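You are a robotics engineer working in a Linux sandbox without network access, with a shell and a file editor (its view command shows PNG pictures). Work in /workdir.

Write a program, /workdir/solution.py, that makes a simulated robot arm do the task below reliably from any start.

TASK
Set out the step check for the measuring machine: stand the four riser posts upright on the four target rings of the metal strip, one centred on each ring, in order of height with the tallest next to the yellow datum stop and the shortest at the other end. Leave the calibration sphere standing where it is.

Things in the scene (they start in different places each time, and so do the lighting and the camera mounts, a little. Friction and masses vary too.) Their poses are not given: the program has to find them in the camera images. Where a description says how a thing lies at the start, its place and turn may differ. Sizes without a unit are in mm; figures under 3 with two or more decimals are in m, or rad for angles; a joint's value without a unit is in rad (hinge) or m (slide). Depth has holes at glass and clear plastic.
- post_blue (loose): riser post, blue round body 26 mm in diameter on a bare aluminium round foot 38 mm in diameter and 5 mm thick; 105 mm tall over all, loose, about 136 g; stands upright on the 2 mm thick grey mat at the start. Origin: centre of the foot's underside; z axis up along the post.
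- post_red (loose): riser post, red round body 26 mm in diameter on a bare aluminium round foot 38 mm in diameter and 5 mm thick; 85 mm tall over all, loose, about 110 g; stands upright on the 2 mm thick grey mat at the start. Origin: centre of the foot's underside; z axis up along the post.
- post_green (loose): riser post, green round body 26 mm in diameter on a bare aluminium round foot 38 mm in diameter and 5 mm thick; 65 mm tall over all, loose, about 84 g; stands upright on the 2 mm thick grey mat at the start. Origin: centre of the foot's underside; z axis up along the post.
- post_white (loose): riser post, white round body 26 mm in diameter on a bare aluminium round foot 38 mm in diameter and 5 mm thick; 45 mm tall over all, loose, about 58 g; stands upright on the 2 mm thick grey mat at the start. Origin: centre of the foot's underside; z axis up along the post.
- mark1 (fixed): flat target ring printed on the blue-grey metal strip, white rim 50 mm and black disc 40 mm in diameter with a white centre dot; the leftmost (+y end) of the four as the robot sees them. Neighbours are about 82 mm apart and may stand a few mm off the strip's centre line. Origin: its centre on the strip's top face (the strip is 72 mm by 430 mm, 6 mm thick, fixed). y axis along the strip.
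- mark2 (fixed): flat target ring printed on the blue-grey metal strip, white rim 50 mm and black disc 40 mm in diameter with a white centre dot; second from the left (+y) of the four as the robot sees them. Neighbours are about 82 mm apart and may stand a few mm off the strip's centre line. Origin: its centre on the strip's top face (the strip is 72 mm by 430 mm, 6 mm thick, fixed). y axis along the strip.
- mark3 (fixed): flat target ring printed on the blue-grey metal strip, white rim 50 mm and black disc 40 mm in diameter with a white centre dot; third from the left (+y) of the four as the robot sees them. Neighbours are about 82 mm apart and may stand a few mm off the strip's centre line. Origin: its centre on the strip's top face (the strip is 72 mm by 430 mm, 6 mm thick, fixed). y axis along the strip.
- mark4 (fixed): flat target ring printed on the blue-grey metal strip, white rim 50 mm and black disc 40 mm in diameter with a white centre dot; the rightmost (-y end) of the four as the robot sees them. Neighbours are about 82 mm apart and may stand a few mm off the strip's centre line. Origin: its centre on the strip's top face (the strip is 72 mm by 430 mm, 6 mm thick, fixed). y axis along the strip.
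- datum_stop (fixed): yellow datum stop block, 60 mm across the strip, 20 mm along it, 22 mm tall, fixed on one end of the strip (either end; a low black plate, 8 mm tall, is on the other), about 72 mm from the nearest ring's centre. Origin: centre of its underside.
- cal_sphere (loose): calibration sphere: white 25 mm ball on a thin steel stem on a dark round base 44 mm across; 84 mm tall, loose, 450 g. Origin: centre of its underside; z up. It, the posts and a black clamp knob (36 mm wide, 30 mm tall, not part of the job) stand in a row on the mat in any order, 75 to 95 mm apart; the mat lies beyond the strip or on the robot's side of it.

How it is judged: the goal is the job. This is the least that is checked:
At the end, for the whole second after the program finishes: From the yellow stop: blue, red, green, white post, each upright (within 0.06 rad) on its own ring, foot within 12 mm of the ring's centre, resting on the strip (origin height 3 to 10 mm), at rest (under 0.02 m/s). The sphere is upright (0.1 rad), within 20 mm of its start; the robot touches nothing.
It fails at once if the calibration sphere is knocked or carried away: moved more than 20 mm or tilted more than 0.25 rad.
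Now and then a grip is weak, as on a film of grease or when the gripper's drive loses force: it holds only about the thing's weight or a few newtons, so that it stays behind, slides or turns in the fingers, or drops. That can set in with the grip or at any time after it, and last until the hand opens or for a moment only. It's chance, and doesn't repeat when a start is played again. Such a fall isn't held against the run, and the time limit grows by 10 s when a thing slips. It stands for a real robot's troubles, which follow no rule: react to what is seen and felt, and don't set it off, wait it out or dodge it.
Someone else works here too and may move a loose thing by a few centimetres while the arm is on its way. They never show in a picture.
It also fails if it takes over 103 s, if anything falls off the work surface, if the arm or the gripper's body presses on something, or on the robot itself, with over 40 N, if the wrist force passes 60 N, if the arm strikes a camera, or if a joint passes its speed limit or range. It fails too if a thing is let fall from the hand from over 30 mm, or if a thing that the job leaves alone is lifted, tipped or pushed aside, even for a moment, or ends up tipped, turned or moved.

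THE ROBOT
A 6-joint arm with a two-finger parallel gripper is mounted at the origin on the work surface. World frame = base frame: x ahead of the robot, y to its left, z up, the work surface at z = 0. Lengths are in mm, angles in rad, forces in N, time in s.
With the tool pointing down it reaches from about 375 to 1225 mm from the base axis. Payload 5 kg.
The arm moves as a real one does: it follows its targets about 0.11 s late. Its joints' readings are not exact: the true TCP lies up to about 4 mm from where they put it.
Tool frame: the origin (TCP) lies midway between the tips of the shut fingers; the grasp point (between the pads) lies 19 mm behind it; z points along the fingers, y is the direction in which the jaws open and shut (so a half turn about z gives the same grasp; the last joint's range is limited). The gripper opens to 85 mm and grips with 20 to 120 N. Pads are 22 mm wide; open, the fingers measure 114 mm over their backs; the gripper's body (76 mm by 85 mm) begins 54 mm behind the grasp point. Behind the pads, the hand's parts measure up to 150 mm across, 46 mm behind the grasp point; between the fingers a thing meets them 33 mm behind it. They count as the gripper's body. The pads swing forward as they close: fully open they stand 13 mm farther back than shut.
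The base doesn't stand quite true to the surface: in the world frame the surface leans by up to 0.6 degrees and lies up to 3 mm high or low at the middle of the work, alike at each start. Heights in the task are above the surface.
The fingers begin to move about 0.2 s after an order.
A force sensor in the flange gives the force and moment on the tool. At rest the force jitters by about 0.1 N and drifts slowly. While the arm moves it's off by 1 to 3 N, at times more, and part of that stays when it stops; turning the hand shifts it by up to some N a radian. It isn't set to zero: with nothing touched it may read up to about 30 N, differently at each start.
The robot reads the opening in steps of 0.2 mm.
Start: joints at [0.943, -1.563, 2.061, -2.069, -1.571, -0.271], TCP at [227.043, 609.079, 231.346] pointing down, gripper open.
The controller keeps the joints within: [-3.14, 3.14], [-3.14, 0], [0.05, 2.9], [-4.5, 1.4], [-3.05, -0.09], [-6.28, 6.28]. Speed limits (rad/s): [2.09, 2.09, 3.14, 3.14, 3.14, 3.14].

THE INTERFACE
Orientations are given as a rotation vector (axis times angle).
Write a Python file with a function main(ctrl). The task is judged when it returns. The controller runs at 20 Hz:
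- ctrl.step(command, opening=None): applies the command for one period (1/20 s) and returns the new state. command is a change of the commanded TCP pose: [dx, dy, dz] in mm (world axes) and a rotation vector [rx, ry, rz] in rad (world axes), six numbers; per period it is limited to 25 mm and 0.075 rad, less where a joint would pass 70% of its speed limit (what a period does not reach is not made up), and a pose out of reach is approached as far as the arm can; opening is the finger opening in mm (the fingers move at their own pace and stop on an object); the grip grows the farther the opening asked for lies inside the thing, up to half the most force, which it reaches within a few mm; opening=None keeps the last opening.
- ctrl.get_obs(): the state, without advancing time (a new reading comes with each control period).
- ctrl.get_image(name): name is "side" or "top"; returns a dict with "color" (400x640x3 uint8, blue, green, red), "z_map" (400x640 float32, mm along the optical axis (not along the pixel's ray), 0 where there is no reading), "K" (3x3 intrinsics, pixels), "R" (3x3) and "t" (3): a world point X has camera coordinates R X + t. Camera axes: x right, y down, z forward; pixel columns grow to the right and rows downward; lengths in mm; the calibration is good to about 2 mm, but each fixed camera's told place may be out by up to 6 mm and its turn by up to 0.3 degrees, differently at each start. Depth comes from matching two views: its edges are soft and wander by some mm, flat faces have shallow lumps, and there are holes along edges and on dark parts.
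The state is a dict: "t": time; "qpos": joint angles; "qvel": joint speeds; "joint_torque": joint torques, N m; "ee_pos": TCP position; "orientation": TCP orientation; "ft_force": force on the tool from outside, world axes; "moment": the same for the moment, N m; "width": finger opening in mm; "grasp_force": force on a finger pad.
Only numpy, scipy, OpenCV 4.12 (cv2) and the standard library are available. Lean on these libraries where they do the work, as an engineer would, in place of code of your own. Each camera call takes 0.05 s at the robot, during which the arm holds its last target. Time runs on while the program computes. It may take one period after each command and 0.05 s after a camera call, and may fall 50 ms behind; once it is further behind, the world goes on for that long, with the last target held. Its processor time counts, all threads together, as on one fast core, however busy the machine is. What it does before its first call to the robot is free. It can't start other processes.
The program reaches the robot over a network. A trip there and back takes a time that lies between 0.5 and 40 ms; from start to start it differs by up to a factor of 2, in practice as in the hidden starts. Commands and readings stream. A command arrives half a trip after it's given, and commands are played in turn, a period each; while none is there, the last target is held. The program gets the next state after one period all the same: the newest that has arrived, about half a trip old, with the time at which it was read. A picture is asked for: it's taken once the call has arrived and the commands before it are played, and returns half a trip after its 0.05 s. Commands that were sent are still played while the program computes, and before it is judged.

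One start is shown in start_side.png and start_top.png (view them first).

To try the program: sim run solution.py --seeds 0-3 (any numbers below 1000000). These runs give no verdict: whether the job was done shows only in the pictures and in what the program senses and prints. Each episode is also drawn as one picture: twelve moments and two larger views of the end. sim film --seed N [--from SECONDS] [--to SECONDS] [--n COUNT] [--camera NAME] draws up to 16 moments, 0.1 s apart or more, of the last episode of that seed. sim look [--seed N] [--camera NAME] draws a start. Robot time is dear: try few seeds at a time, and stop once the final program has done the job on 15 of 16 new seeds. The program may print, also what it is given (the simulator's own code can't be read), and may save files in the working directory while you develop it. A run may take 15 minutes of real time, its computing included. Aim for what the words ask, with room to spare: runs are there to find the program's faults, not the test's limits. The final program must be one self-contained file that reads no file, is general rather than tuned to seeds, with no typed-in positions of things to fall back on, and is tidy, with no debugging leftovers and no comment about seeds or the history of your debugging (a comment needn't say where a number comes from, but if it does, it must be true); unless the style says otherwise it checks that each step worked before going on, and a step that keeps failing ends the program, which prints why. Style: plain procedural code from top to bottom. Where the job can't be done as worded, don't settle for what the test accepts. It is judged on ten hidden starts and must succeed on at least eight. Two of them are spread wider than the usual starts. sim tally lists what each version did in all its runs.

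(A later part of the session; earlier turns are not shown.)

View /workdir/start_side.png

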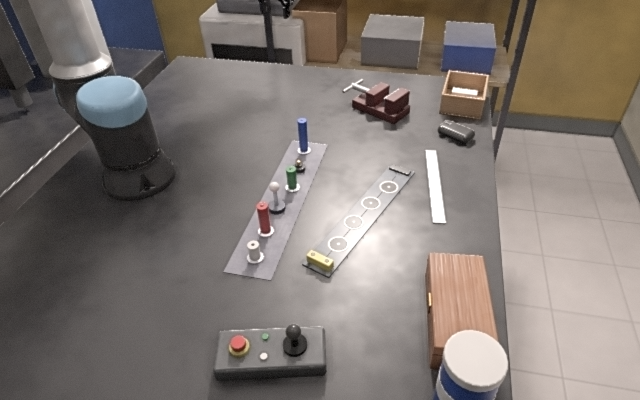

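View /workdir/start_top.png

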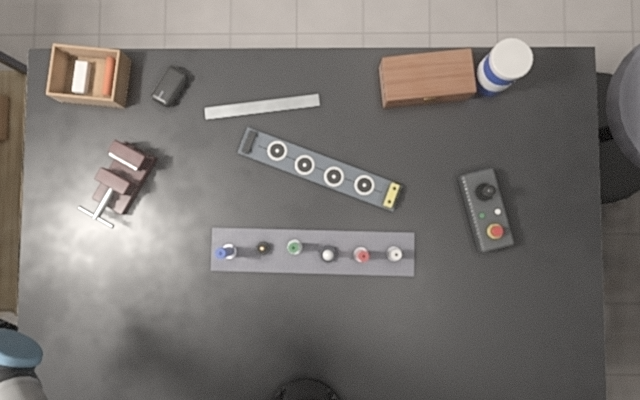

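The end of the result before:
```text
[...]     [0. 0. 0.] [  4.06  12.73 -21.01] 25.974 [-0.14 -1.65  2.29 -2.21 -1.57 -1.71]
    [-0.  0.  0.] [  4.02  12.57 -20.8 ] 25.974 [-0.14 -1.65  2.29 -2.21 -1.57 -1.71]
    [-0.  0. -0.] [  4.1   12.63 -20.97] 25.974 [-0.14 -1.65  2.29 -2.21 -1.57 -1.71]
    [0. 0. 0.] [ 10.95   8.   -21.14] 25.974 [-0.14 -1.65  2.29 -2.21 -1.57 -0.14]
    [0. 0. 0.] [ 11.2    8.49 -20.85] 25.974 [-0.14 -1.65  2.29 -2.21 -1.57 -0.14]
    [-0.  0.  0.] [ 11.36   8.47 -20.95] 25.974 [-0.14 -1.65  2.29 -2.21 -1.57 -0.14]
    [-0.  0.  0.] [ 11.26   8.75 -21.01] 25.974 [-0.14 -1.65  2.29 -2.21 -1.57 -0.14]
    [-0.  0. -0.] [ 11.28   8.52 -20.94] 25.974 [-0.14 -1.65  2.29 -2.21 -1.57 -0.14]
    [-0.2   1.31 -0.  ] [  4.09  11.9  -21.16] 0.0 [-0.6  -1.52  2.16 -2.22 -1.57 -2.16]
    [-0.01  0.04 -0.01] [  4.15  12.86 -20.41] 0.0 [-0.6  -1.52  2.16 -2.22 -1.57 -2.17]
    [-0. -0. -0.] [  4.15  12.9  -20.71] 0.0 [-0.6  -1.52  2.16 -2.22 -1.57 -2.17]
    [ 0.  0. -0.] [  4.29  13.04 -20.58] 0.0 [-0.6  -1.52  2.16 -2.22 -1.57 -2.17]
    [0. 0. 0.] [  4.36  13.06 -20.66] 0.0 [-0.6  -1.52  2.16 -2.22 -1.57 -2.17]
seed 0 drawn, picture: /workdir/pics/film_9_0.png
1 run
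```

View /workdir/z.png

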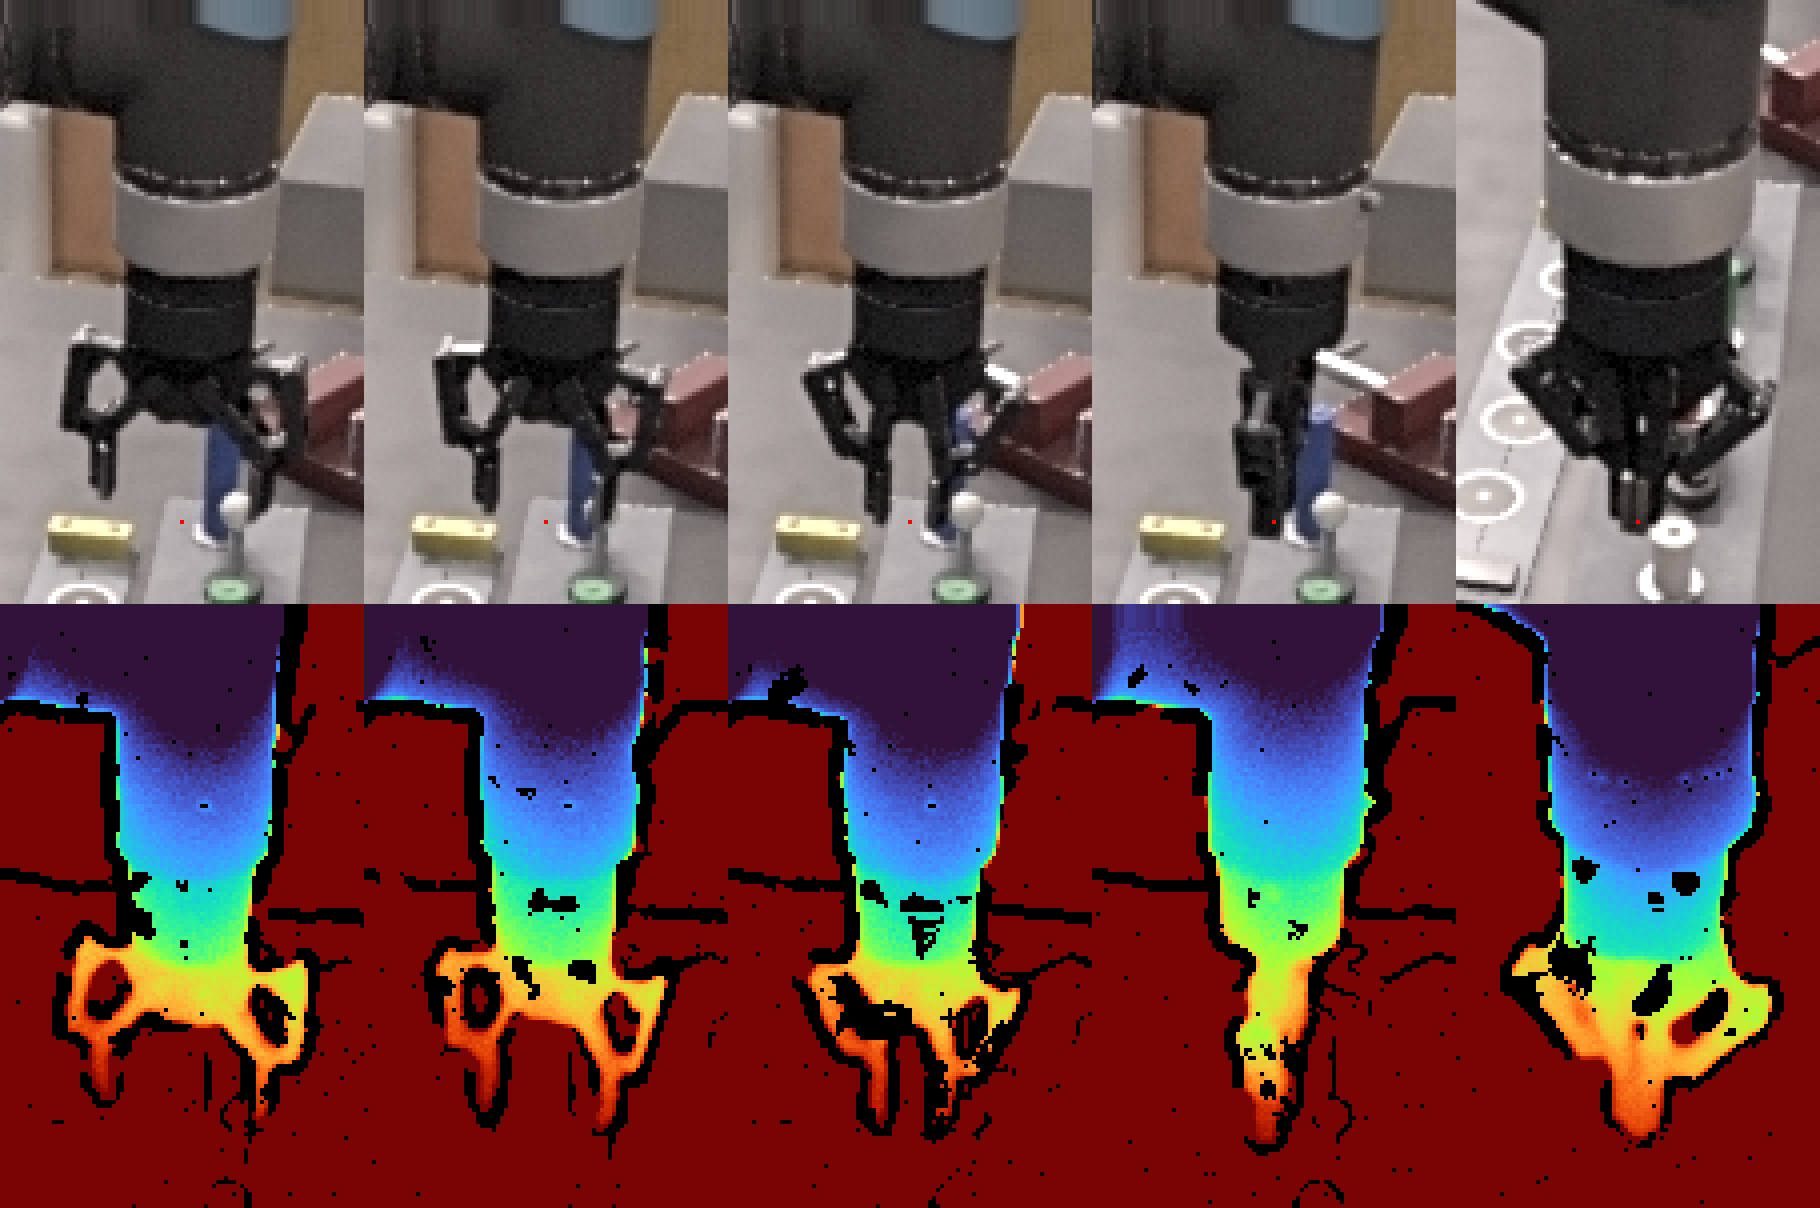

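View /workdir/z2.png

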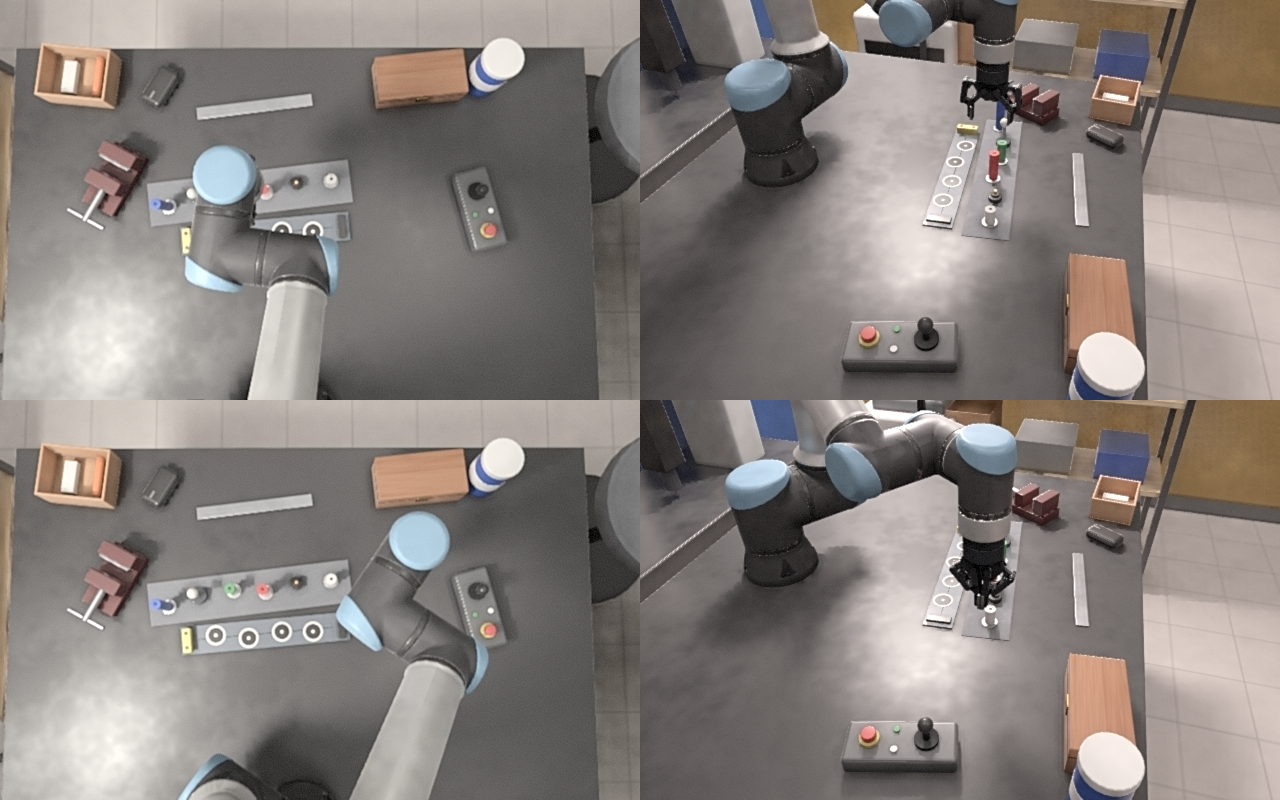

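```bash
cd /workdir; cat > v3.py <<'E'
import pickle,glob,cv2,numpy as np
from scipy.optimize import least_squares
def cloud(im):
    z=im['z_map']; v,u=np.mgrid[:400,:640]
    return (np.stack([u,v,np.ones_like(u)],-1)@np.linalg.inv(im['K']).T*z[...,None]-im['t'])@im['R']
D=pickle.load(open(glob.glob('data/hand*')[0],'rb'))
for d in D[1:]:
    P=cloud(d['side']).reshape(-1,3)-d['obs']['ee_pos']
    print()
    for lo,hi in((110,140),(140,160),(175,200),(215,240),(240,270),(175,260)):
        Q=P[(P[:,2]>lo)&(P[:,2]<hi)&(np.hypot(P[:,0],P[:,1])<62)]
        if len(Q)<20: continue
        r=least_squares(lambda c:np.hypot(*(Q[:,:2]-c[:2]).T)-c[2],[0,0,45],loss='cauchy',f_scale=1.5)
        r2=least_squares(lambda c:np.hypot(*(Q[:,:2]-c[:2]).T)-(45 if lo>170 else 37.5),[0,0],loss='cauchy',f_scale=1.5)
        print(lo,hi,len(Q),r.x.round(1),np.median(abs(r.fun)).round(2),r2.x.round(1))
# planes
for f in sorted(glob.glob('data/s_*')):
    d=pickle.load(open(f,'rb'))
    for n in('top','side'):
        P=cloud(d[n][0])[::3,::3].reshape(-1,3); P=P[(abs(P[:,2])<25)&(P[:,0]>250)&(P[:,0]<850)&(abs(P[:,1])<450)]
        A=np.c_[P[:,:2]-[580,0],np.ones(len(P))]; k=np.ones(len(P),bool)
        for t in(8,5,4,4): c=np.linalg.lstsq(A[k],P[k,2],rcond=None)[0]; k=abs(A@c-P[:,2])<t
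        print(n,(c*[1000,1000,1]).round(1),end='   ')
    print()
E
python3 v3.py
```

```text

110 140 305 [ 0.8 -5.7 32.1] 3.73 [-1.3  1.2]
140 160 212 [ 0.8 -7.1 32.7] 1.08 [-0.7 -1.9]
175 200 329 [ 0.1 -3.7 43. ] 1.41 [-0.3 -1.5]
215 240 465 [ 0.1 -0.9 45.4] 1.19 [ 0.1 -1.4]
240 270 587 [-0.8 -5.7 42.3] 1.12 [-1.2 -2.5]
175 260 1434 [ 0.2 -3.1 43.9] 1.24 [ 0.1 -1.8]

110 140 223 [ 0.7 -6.4 32.5] 1.58 [-1.2 -0.5]
140 160 246 [-0.3 -4.3 35.2] 1.04 [-0.8 -1.6]
175 200 325 [ 0.9 -4.2 42.6] 1.35 [ 0.6 -1.5]
215 240 449 [-0.1 -2.9 44.4] 1.26 [-0.2 -2.2]
240 270 585 [-1.6 -1.9 45.5] 1.18 [-1.5 -2.5]
175 260 1409 [-0.  -3.4 43.8] 1.41 [-0.2 -2.1]

110 140 242 [-0.8 -6.7 32.2] 2.5 [-3.4 -0.3]
140 160 215 [ 0.2 -5.9 34. ] 1.13 [ 0.3 -1.8]
175 200 325 [ 1.2 -5.7 41.9] 1.59 [ 0.6 -2.1]
215 240 459 [-0.7 -2.8 44. ] 1.12 [-0.9 -1.7]
240 270 589 [-0.1 -2.6 44.6] 1.23 [-0.1 -2.2]
175 260 1434 [ 0.2 -3.3 43.8] 1.28 [-0. -2.]

110 140 201 [ 1.9  0.9 38.7] 2.14 [ 1.4 -0.4]
140 160 242 [ 0.5 -3.6 35.4] 0.97 [ 0.7 -1.2]
175 200 340 [-0.5 -3.6 42.8] 1.53 [-0.7 -1.2]
215 240 461 [ 0.  -1.9 44.9] 1.07 [ 0.  -1.7]
240 270 584 [-0.3 -6.1 41.9] 1.08 [-0.8 -2.5]
175 260 1447 [ 0.1 -3.8 43.4] 1.23 [-0.1 -1.9]

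110 140 309 [-0.5 -2.6 35.3] 1.37 [-1.3 -0.1]
140 160 387 [-0.1 -2.9 35.1] 0.71 [-0.7 -0.2]
175 200 493 [ 1.1 -2.  43.6] 0.91 [ 0.8 -0.5]
215 240 699 [ 0.4 -1.9 43.6] 0.8 [ 0.1 -0.3]
240 270 914 [-0.3  1.8 46.9] 0.77 [ 0.1 -0.3]
175 260 2191 [ 0.7 -1.2 44.3] 0.9 [ 0.5 -0.4]
top [5.2 1.9 4. ]   side [-0.6  2.8  6.1]   
top [3.1 4.6 0.3]   side [ 1.8 -0.8  1.1]   
top [ 4.7 -2.8  1.2]   side [ 6.3 -4.2 -1.2]   
top [8.2 0.6 7.1]   side [ 9.2  2.7 -0.2]   
top [ 5.5 -4.7  4.3]   side [8.2 0.  2.9]   
top [5.1 0.5 1.3]   side [6.7 3.8 6.7]   
top [ 8.8 -1.6  3. ]   side [4.4 0.9 2.7]   
top [ 2.7 -0.2 -2.7]   side [1.4 3.  4.8]
```

```bash
cd /workdir; cat > per.py <<'E'
"""Stand the four riser posts on the strip's rings, tallest next to the yellow stop.

For each post: look with the arm out of view, plan a low route round everything that
stands on the table, pick the post up, carry it over and set it down by touch.
Lengths are in mm, angles in rad, forces in N, times in s.
"""
import itertools

import cv2
import numpy as np
from scipy import ndimage, sparse
from scipy.optimize import least_squares
from scipy.sparse.csgraph import dijkstra
from scipy.spatial.transform import Rotation

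# The things, in the order in which they stand from the yellow stop.
POST_HEIGHT = {"blue": 105.0, "red": 85.0, "green": 65.0, "white": 45.0}
BODY_RADIUS, FOOT_RADIUS = 13.0, 19.0
MAT_TOP, STRIP_TOP = 2.0, 6.0
STRIP_HALF_LENGTH, STRIP_HALF_WIDTH = 215.0, 36.0
RING_PITCH, STOP_DISTANCE, STOP_TOP, PLATE_TOP = 82.0, 72.0, 28.0, 14.0
HUES = {"blue": 112, "red": 178, "green": 66, "yellow": 26}

# The part of the table that is searched and mapped: rows run along x, columns along y.
AREA_MIN, AREA_MAX = np.array([230.0, -560.0]), np.array([960.0, 560.0])
SEARCH_CELL, MAP_CELL = 2.0, 4.0

PIXELS = np.dstack([*np.meshgrid(np.arange(640), np.arange(400)), np.ones((400, 640))]).astype(np.float32)


class JobFailed(Exception):
    """The job cannot go on; the message says why."""


# ---------------------------------------------------------------- pictures

def world_points(image):
    """World point of each pixel; NaN where there is no depth."""
    to_world = (np.linalg.inv(image["K"]).T @ image["R"]).astype(np.float32)
    depth = np.where(image["z_map"] > 0, image["z_map"], np.float32("nan"))
    return cv2.transform(PIXELS, to_world.T) * depth[..., None] - (image["t"] @ image["R"]).astype(np.float32)


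def fit_table(image):
    """The table as this camera sees it: (a, b, c) of z = a x + b y + c."""
    points = world_points(image)[::4, ::4].reshape(-1, 3).astype(float)
    inside = np.all((points[:, :2] > AREA_MIN) & (points[:, :2] < AREA_MAX - 80), axis=1)
    points = points[inside & (np.abs(points[:, 2]) < 25)]
    design = np.c_[points[:, :2], np.ones(len(points))]
    keep = np.ones(len(points), bool)
    for tolerance in (8, 5, 4, 4):
        table = np.linalg.lstsq(design[keep], points[keep, 2], rcond=None)[0]
        keep = np.abs(design @ table - points[:, 2]) < tolerance
    return table


def make_view(image, table):
    """A picture with each pixel's place (xy) and height, and a projection of (x, y, height)."""
    points = world_points(image)
    height = points[..., 2] - points[..., 0] * table[0] - points[..., 1] * table[1] - table[2]
    level = np.eye(4)
    level[2] = table[0], table[1], 1.0, table[2]
    return {"color": image["color"], "depth": image["z_map"], "xy": points[..., :2],
            "height": cv2.medianBlur(np.nan_to_num(height).astype(np.float32), 3),
            "projection": image["K"] @ np.c_[image["R"], image["t"]] @ level}


def project(view, points):
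    """Pixel (column, row) of each (x, y, height)."""
    homogeneous = np.asarray(points) @ view["projection"][:, :3].T + view["projection"][:, 3]
    return homogeneous[..., :2] / homogeneous[..., 2:]


def rectify(view, layer, height, corner, size, cell):
    """Resample a layer of the picture on a level grid at the given height."""
    grid = np.array([[0, cell, corner[0]], [cell, 0, corner[1]], [0, 0, height], [0, 0, 1]])
    shape = np.round(np.asarray(size) / cell).astype(int) + 1
    return cv2.warpPerspective(layer, view["projection"] @ grid, (shape[1], shape[0]),
                               flags=cv2.INTER_LINEAR | cv2.WARP_INVERSE_MAP)


def rectify_area(view, layer, height):
    return rectify(view, layer, height, AREA_MIN, AREA_MAX - AREA_MIN, SEARCH_CELL)


def radial_pattern(radii, values, cell):
    """A round pattern whose value runs through the given ones with the radius."""
    steps = np.arange(-int(radii[-1] / cell), int(radii[-1] / cell) + 1) * cell
    return np.interp(np.hypot(*np.meshgrid(steps, steps)), radii, values).astype(np.float32)


def ring_pattern(cell):
    return radial_pattern([2, 5, 18.5, 21.5, 23.5, 26.5, 30], [1, 0, 0, 1, 1, 0.35, 0.35], cell)


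def match_near(view, layer, height, guess, pattern, reach):
    """Centre and score of the best match of a pattern (0.5 mm cells) near a guess."""
    half = reach + (len(pattern) - 1) / 4
    patch = rectify(view, layer, height, guess - half, (2 * half, 2 * half), 0.5)
    _, score, _, (column, row) = cv2.minMaxLoc(cv2.matchTemplate(patch, pattern, cv2.TM_CCOEFF_NORMED))
    return guess - reach + 0.5 * np.array([row, column]), score


def colour_mask(view, name):
    hue, saturation, value = cv2.split(cv2.cvtColor(view["color"], cv2.COLOR_BGR2HSV))
    if name == "white":
        return (saturation < 50) & (value > 150)
    return (np.abs((hue.astype(np.int16) - HUES[name] + 90) % 180 - 90) < 16) & (saturation > 50) & (value > 40)


def grey(view):
    return cv2.cvtColor(view["color"], cv2.COLOR_BGR2GRAY).astype(np.float32)


def unit(vector):
    return vector / np.linalg.norm(vector)


# ---------------------------------------------------------------- finding things

def find_rings(top):
    """The four ring centres, from the yellow stop onward."""
    pattern, brightness = ring_pattern(SEARCH_CELL), grey(top)
    score = cv2.matchTemplate(rectify_area(top, brightness, STRIP_TOP), pattern, cv2.TM_CCOEFF_NORMED)
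    peaks = np.argwhere((score == cv2.dilate(score, np.ones((21, 21)))) & (score > 0.4))
    peaks = peaks[np.argsort(-score[tuple(peaks.T)])[:8]]
    for four in itertools.combinations(AREA_MIN + (peaks + len(pattern) // 2) * SEARCH_CELL, 4):
        rings = np.array(sorted(four, key=lambda centre: centre[1]))
        if np.all(np.abs(np.diff(rings, axis=0) @ unit(rings[3] - rings[0]) - RING_PITCH) < 20):
            break
    else:
        raise JobFailed("no row of four rings in the top picture")
    rings = np.array([match_near(top, brightness, STRIP_TOP, ring, ring_pattern(0.5), 4)[0] for ring in rings])
    along, yellow = unit(rings[3] - rings[0]), colour_mask(top, "yellow") & (top["height"] > 12)
    counts = [np.sum(np.linalg.norm(top["xy"][yellow] - end, axis=1) < 40)
              for end in (rings[0] - STOP_DISTANCE * along, rings[3] + STOP_DISTANCE * along)]
    if max(counts) < 20:
        raise JobFailed("no yellow stop at either end of the strip")
    return rings if counts[0] > counts[1] else rings[::-1]


def camera_shift(side, rings):
    """What to add to a place seen from the top to get the place seen from the side."""
    brightness = grey(side)
    matches = [match_near(side, brightness, STRIP_TOP, ring, ring_pattern(0.5), 22) for ring in rings]
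    shifts = [centre - ring for (centre, score), ring in zip(matches, rings) if score > 0.5]
    if not shifts:
        raise JobFailed("no ring in the side picture")
    return np.median(shifts, axis=0)


def strip_axes(rings):
    """The strip's centre and its unit vectors along (away from the stop) and across."""
    along = unit(3 * (rings[3] - rings[0]) + rings[2] - rings[1])
    return rings.mean(axis=0), along, np.array([-along[1], along[0]])


def distance_to_strip(rings, xy):
    centre, along, across = strip_axes(rings)
    return np.hypot(np.maximum(np.abs((xy - centre) @ along) - STRIP_HALF_LENGTH, 0),
                    np.maximum(np.abs((xy - centre) @ across) - STRIP_HALF_WIDTH, 0))


def support_height(rings, xy):
    return STRIP_TOP if distance_to_strip(rings, xy) < 5 else MAT_TOP


def find_standing_post(top, rings, name):
    """Centre of a post's top face, or None: a free-standing disc of its colour at its height."""
    level = POST_HEIGHT[name] + (MAT_TOP + STRIP_TOP) / 2
    face = colour_mask(top, name) & (np.abs(top["height"] - level) < 13)
    disc = radial_pattern([10, 12], [1, 0], SEARCH_CELL)
    collar = radial_pattern([20, 22, 32, 34], [0, 1, 1, 0], SEARCH_CELL)
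    score = 0
    for layer, kernel, weight in ((face, disc, 1), (top["height"] > level + 15, disc, -2), (top["height"] > 25, collar, -1)):
        score += weight * cv2.filter2D(rectify_area(top, layer.astype(np.float32), level), -1, kernel / kernel.sum())
    _, best, _, (column, row) = cv2.minMaxLoc(cv2.GaussianBlur(score, (0, 0), 1.5))
    if best < 0.2:
        return None
    guess = AREA_MIN + SEARCH_CELL * np.array([row, column])
    hole = radial_pattern([1, 5, 7], [0, 1, 1], 0.5)
    centre, match = match_near(top, top["color"].max(axis=2).astype(np.float32),
                               POST_HEIGHT[name] + support_height(rings, guess), guess, hole, 7)
    DBG.append((name, round(best,2), round(match,2), (centre-guess).round(1), round(float(np.max(np.where(np.hypot(*(np.mgrid[:score.shape[0],:score.shape[1]]-np.array([row,column])[:,None,None]))>15,cv2.GaussianBlur(score, (0, 0), 1.5),-9))),2)))
    return centre if match > 0.6 else guess
DBG=[]
E
cat > t1.py <<'E'
from per import *
import pickle,glob,time
tiles=[]
for f in sorted(glob.glob('data/s_*')):
    d=pickle.load(open(f,'rb'))
    for k in range(2):
        t=time.process_time()
        top=make_view(d['top'][k],fit_table(d['top'][k])); side=make_view(d['side'][k],fit_table(d['side'][k]))
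        r=find_rings(top); DBG.clear()
        P={n:find_standing_post(top,r,n) for n in POST_HEIGHT}
        print(f,camera_shift(side,r),[p.round(1).tolist() for p in P.values()],round(time.process_time()-t,2))
    print('   ',[(a,b,c,e.tolist(),g) for a,b,c,e,g in DBG]); print('   ',[( (m[0]-q).tolist(),round(m[1],2)) for q in r for m in [match_near(side,grey(side),6,q,ring_pattern(.5),22)]])
    row=[]
    for n,p in P.items():
        a=rectify(top,top['color'],POST_HEIGHT[n]+2,p-30,(60,60),.5); cv2.circle(a,(60,60),26,(0,255,255),1); row.append(a)
    for n,p in P.items():
        a=rectify(side,side['color'],POST_HEIGHT[n]+2,p+camera_shift(side,r)-30,(60,60),.5); cv2.circle(a,(60,60),26,(0,255,255),1); row.append(a)
    tiles.append(np.hstack(row))
cv2.imwrite('z.png',np.vstack(tiles))
E
python3 t1.py
```

View /workdir/z.png

```text
data/s_0_36135.pkl [-6.  -4.5] [[536.5, 339.0], [571.0, 90.0], [575.5, 172.5], [600.0, -75.5]] 0.7
data/s_0_36135.pkl [-6.   -4.75] [[536.5, 339.0], [571.0, 90.5], [575.5, 172.5], [600.0, -75.5]] 0.6
    [('blue', 0.65, 0.94, [2.5, 5.0], 0.0), ('red', 0.71, 0.95, [3.0, 0.5], 0.56), ('green', 0.47, 0.97, [1.5, 0.5], 0.0), ('white', 0.73, 0.99, [4.0, -1.5], 0.48)]
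    [([-6.5, -5.0], 0.83), ([-6.0, -5.0], 0.87), ([-6.0, -4.5], 0.87), ([-5.5, -4.0], 0.91)]
data/s_1_14737.pkl [  5.25 -11.  ] [[469.0, -167.5], [482.0, 166.5], [481.5, 87.0], [471.5, 2.0]] 0.7
data/s_1_14737.pkl [  5.25 -11.  ] [[469.0, -167.5], [482.0, 166.5], [481.5, 87.0], [471.5, 2.0]] 0.59
    [('blue', 0.67, 0.95, [3.0, -3.5], 0.0), ('red', 0.65, 0.95, [2.0, 2.5], 0.52), ('green', 0.52, 0.96, [1.5, 1.0], 0.0), ('white', 0.67, 0.98, [1.5, 0.0], 0.31)]
    [([5.0, -11.0], 0.96), ([5.0, -11.5], 0.94), ([5.5, -11.0], 0.92), ([5.5, -11.0], 0.88)]
data/s_2_26300.pkl [1.5  4.25] [[582.0, -103.0], [398.0, 284.0], [436.0, 204.0], [476.0, 133.0]] 0.59
data/s_2_26300.pkl [1.5  4.25] [[582.0, -103.0], [398.0, 284.0], [436.0, 204.0], [476.0, 133.0]] 0.6
    [('blue', 0.66, 0.96, [4.0, -1.0], 0.0), ('red', 0.69, 0.94, [-2.0, 4.0], 0.23), ('green', 0.62, 0.98, [0.0, 2.0], 0.0), ('white', 0.76, 0.98, [0.0, -1.0], 0.43)]
    [([2.0, 4.0], 0.83), ([1.5, 3.5], 0.88), ([1.5, 4.5], 0.9), ([1.0, 4.5], 0.9)]
data/s_3_47126.pkl [-2.5  5. ] [[638.0, 4.0], [635.5, -80.0], [639.5, -166.0], [627.5, 171.5]] 0.6
data/s_3_47126.pkl [-2.5  5. ] [[638.0, 4.0], [635.5, -80.0], [639.5, -166.0], [627.5, 171.5]] 0.58
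    [('blue', 0.72, 0.91, [4.0, 0.0], 0.0), ('red', 0.6, 0.97, [3.5, 0.0], 0.0), ('green', 0.55, 0.97, [3.5, -2.0], 0.0), ('white', 0.83, 0.98, [1.5, 1.5], 0.5)]
    [([-2.5, 4.5], 0.93), ([-2.5, 5.0], 0.9), ([-2.5, 5.0], 0.89), ([-2.5, 5.5], 0.87)]
data/s_4_49625.pkl [4.5 7.5] [[524.5, -216.0], [551.5, 116.0], [552.5, 31.5], [543.0, -51.5]] 0.59
data/s_4_49625.pkl [4.25 7.5 ] [[524.5, -215.5], [551.5, 116.0], [552.5, 31.5], [543.0, -51.5]] 0.59
    [('blue', 0.69, 0.97, [0.5, -1.5], 0.0), ('red', 0.78, 0.97, [1.5, 2.0], 0.52), ('green', 0.44, 0.96, [0.5, -0.5], 0.0), ('white', 0.73, 0.97, [1.0, 0.5], 0.43)]
    [([3.5, 8.0], 0.92), ([4.0, 7.5], 0.91), ([4.5, 7.5], 0.88), ([5.0, 7.0], 0.88)]
data/s_5_28199.pkl [-1.  -0.5] [[523.0, -47.5], [531.5, -216.0], [507.0, 37.5], [519.5, -132.5]] 0.59
data/s_5_28199.pkl [-1.  -0.5] [[523.0, -47.5], [531.5, -216.0], [507.0, 37.0], [519.5, -132.5]] 0.58
    [('blue', 0.63, 0.95, [3.0, -1.5], 0.0), ('red', 0.66, 0.95, [3.5, -4.0], 0.52), ('green', 0.55, 0.97, [1.0, -1.0], 0.0), ('white', 0.71, 0.98, [-2.5, -0.5], 0.4)]
    [([-1.5, -1.0], 0.86), ([-1.0, -0.5], 0.88), ([-1.0, -0.5], 0.93), ([0.0, -0.5], 0.92)]
data/s_6_32092.pkl [-3.  5.] [[447.0, -28.0], [487.5, -272.5], [432.0, 56.5], [402.5, 136.0]] 0.59
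data/s_6_32092.pkl [-3.   5.5] [[447.0, -28.0], [487.5, -272.5], [432.0, 56.5], [402.5, 136.0]] 0.59
    [('blue', 0.6, 0.95, [3.0, -4.0], 0.0), ('red', 0.76, 0.96, [1.5, -4.5], 0.54), ('green', 0.6, 0.97, [0.0, 0.5], 0.0), ('white', 0.7, 0.98, [4.5, 0.0], 0.4)]
    [([-3.0, 5.5], 0.9), ([-3.0, 5.5], 0.91), ([-3.0, 5.5], 0.93), ([-3.0, 5.0], 0.94)]
data/s_7_26772.pkl [ 0.25 -3.75] [[563.5, -156.5], [507.5, 92.0], [578.0, -241.0], [519.5, 4.5]] 0.6
data/s_7_26772.pkl [ 0.25 -3.5 ] [[563.5, -156.5], [507.5, 92.5], [577.5, -241.0], [519.5, 4.5]] 0.6
    [('blue', 0.69, 0.96, [3.5, -2.5], 0.0), ('red', 0.55, 0.97, [1.5, 0.5], 0.51), ('green', 0.29, 0.97, [1.5, -1.0], 0.0), ('white', 0.78, 0.99, [1.5, -1.5], 0.41)]
    [([1.0, -2.5], 0.89), ([0.5, -3.5], 0.88), ([0.0, -3.5], 0.88), ([-0.5, -4.0], 0.87)]
```

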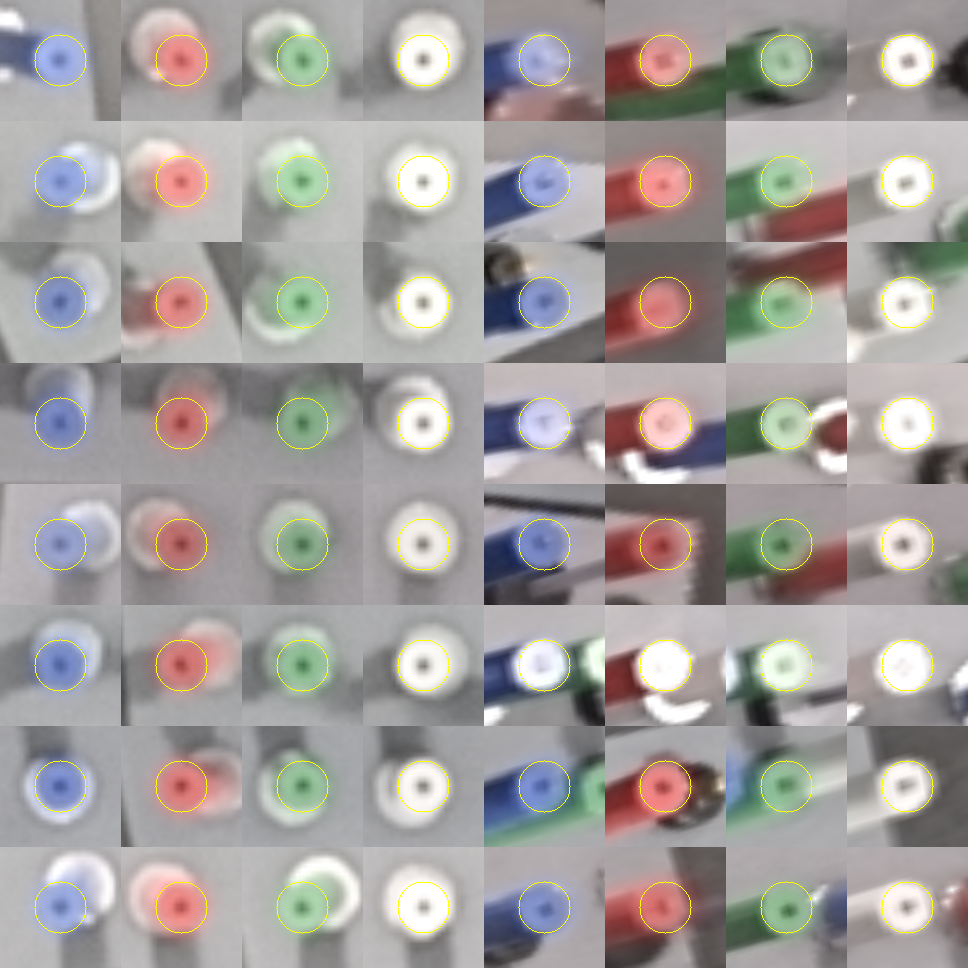

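```bash
cd /workdir; python3 - <<'E'
s=open('per.py').read()
i=s.index('def find_standing_post')
s=s[:i]+'''def find_standing_post(top, rings, name):
    """Centre of a post's top face, or None.

    The face is a free-standing disc of the post's colour, at its height, with a dark hole in the middle.
    """
    level, height = POST_HEIGHT[name] + (MAT_TOP + STRIP_TOP) / 2, top["height"]
    at_level = np.abs(height - level) < 12
    disc = radial_pattern([8, 11], [1, 0], SEARCH_CELL)
    collar = radial_pattern([19, 21, 30, 32], [0, 1, 1, 0], SEARCH_CELL)
    inner = 0.5 * at_level + 0.5 * (at_level & colour_mask(top, name)) - 2.0 * (height > level + 12)
    outer = 1.0 * (height > 25) + 2.0 * (height > level - 20)
    score = sum(cv2.filter2D(rectify_area(top, layer.astype(np.float32), level), -1, kernel / kernel.sum())
                for layer, kernel in ((inner, disc), (-outer, collar)))
    score = cv2.GaussianBlur(score, (0, 0), 1.5)
    peaks = np.argwhere((score == cv2.dilate(score, np.ones((15, 15)))) & (score > 0.1))
    brightness = top["color"].max(axis=2).astype(np.float32)
    hole = radial_pattern([1, 5, 7], [0, 1, 1], 0.5)
    found = []
    for peak in peaks:
        guess = AREA_MIN + SEARCH_CELL * peak
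        centre, match = match_near(top, brightness, POST_HEIGHT[name] + support_height(rings, guess), guess, hole, 7)
        found.append((round(score[tuple(peak)],2), round(match,2), centre))
    return sorted(found,key=lambda f:-f[0])
'''
s=s.replace("(saturation > 50) & (value > 40)","(saturation > 30) & (value > 40)").replace("(saturation < 50) & (value > 150)","(saturation < 35) & (value > 150)")
open('per2.py','w').write(s)
E
cat > t2.py <<'E'
from per2 import *
cv2.setNumThreads(1)
import pickle,glob,time
for f in sorted(glob.glob('data/s_*')):
    d=pickle.load(open(f,'rb'))
    t=time.process_time()
    top=make_view(d['top'][0],fit_table(d['top'][0])); r=find_rings(top)
    for n in POST_HEIGHT: 
        F=find_standing_post(top,r,n); u=project(top,np.r_[F[0][2],POST_HEIGHT[n]+2]).round().astype(int)
        print(n,[(float(a),b,c.tolist()) for a,b,c in F], top['height'][u[1],u[0]].round(), cv2.cvtColor(top['color'],cv2.COLOR_BGR2HSV)[u[1]+2,u[0]])
    print(time.process_time()-t)
E
python3 t2.py | sed 's/\([0-9]\.[0-9][0-9]\)[0-9]*/\1/g'
```

```text
blue [(0.69, 0.94, [536.5, 339.0])] 106.0 [113  90 207]
red [(0.75, 0.96, [571.0, 90.0]), (0.31, -0.14, [569.0, 251.0]), (0.10, 0.32, [661.0, 469.5])] 88.0 [  1 109 236]
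green [(0.68, 0.97, [575.5, 172.5])] 63.0 [ 61  60 191]
white [(0.75, 0.99, [600.0, -75.5]), (0.18, 0.35, [493.0, 493.5])] 47.0 [ 19  12 226]
0.35
blue [(0.75, 0.95, [469.0, -167.5])] 105.0 [113  90 216]
red [(0.81, 0.95, [482.0, 166.5]), (0.33, -0.03, [469.0, -71.0])] 87.0 [  1 100 245]
green [(0.75, 0.97, [481.5, 87.0])] 66.0 [ 61  58 211]
white [(0.72, 0.98, [471.5, 2.0]), (0.15, 0.32, [467.5, 507.5])] 46.0 [ 30   7 255]
0.31
blue [(0.73, 0.97, [582.0, -103.0])] 106.0 [113 101 175]
red [(0.72, 0.94, [398.0, 284.0]), (0.27, -0.05, [499.0, 45.0])] 86.0 [  1  99 224]
green [(0.80, 0.97, [436.0, 204.0])] 66.0 [ 62  63 197]
white [(0.81, 0.98, [476.0, 133.0]), (0.23, 0.35, [471.0, 491.5]), (0.12, 0.32, [525.0, 553.0])] 49.0 [ 30   3 255]
0.33
blue [(0.74, 0.92, [638.0, 4.0])] 104.0 [114 108 174]
red [(0.68, 0.97, [635.5, -80.0]), (0.28, 0.01, [621.0, 77.0])] 87.0 [  1 128 175]
green [(0.75, 0.96, [639.5, -166.0])] 65.0 [ 62  63 169]
white [(0.88, 0.98, [627.5, 171.5]), (0.20, 0.33, [479.5, 496.5])] 48.0 [ 15  11 229]
0.32
blue [(0.74, 0.97, [524.5, -216.0])] 109.0 [114  71 191]
red [(0.81, 0.97, [551.5, 116.0]), (0.31, -0.04, [509.0, -117.0])] 87.0 [  1 107 184]
green [(0.80, 0.97, [552.5, 31.5])] 65.0 [ 62  61 150]
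white [(0.79, 0.97, [543.0, -51.5]), (0.11, 0.33, [467.5, 492.5])] 45.0 [ 16  13 217]
0.32
blue [(0.79, 0.95, [523.0, -47.5])] 107.0 [113 107 193]
red [(0.76, 0.95, [531.5, -216.0]), (0.30, -0.02, [499.0, 109.0]), (0.11, 0.44, [666.5, 457.0])] 86.0 [  1 116 203]
green [(0.79, 0.97, [507.0, 37.5])] 68.0 [ 64  67 182]
white [(0.77, 0.98, [519.5, -132.5]), (0.20, 0.31, [474.0, 498.5])] 47.0 [ 21   8 225]
0.31
blue [(0.66, 0.95, [447.0, -28.0])] 108.0 [113 111 193]
red [(0.81, 0.96, [487.5, -272.5]), (0.28, -0.04, [459.0, -113.0])] 87.0 [  0 109 223]
green [(0.69, 0.97, [432.0, 56.5])] 67.0 [ 64  66 182]
white [(0.74, 0.98, [402.5, 136.0]), (0.12, 0.33, [469.0, 491.0])] 47.0 [ 13   7 243]
0.25
blue [(0.70, 0.97, [563.5, -156.5])] 108.0 [112  85 212]
red [(0.70, 0.98, [507.5, 92.0]), (0.27, -0.02, [501.0, 181.0])] 88.0 [  1 123 216]
green [(0.77, 0.97, [578.0, -241.0])] 65.0 [ 61  57 188]
white [(0.82, 0.99, [519.5, 4.5]), (0.18, 0.27, [471.0, 496.0])] 47.0 [ 21   7 250]
0.25
```

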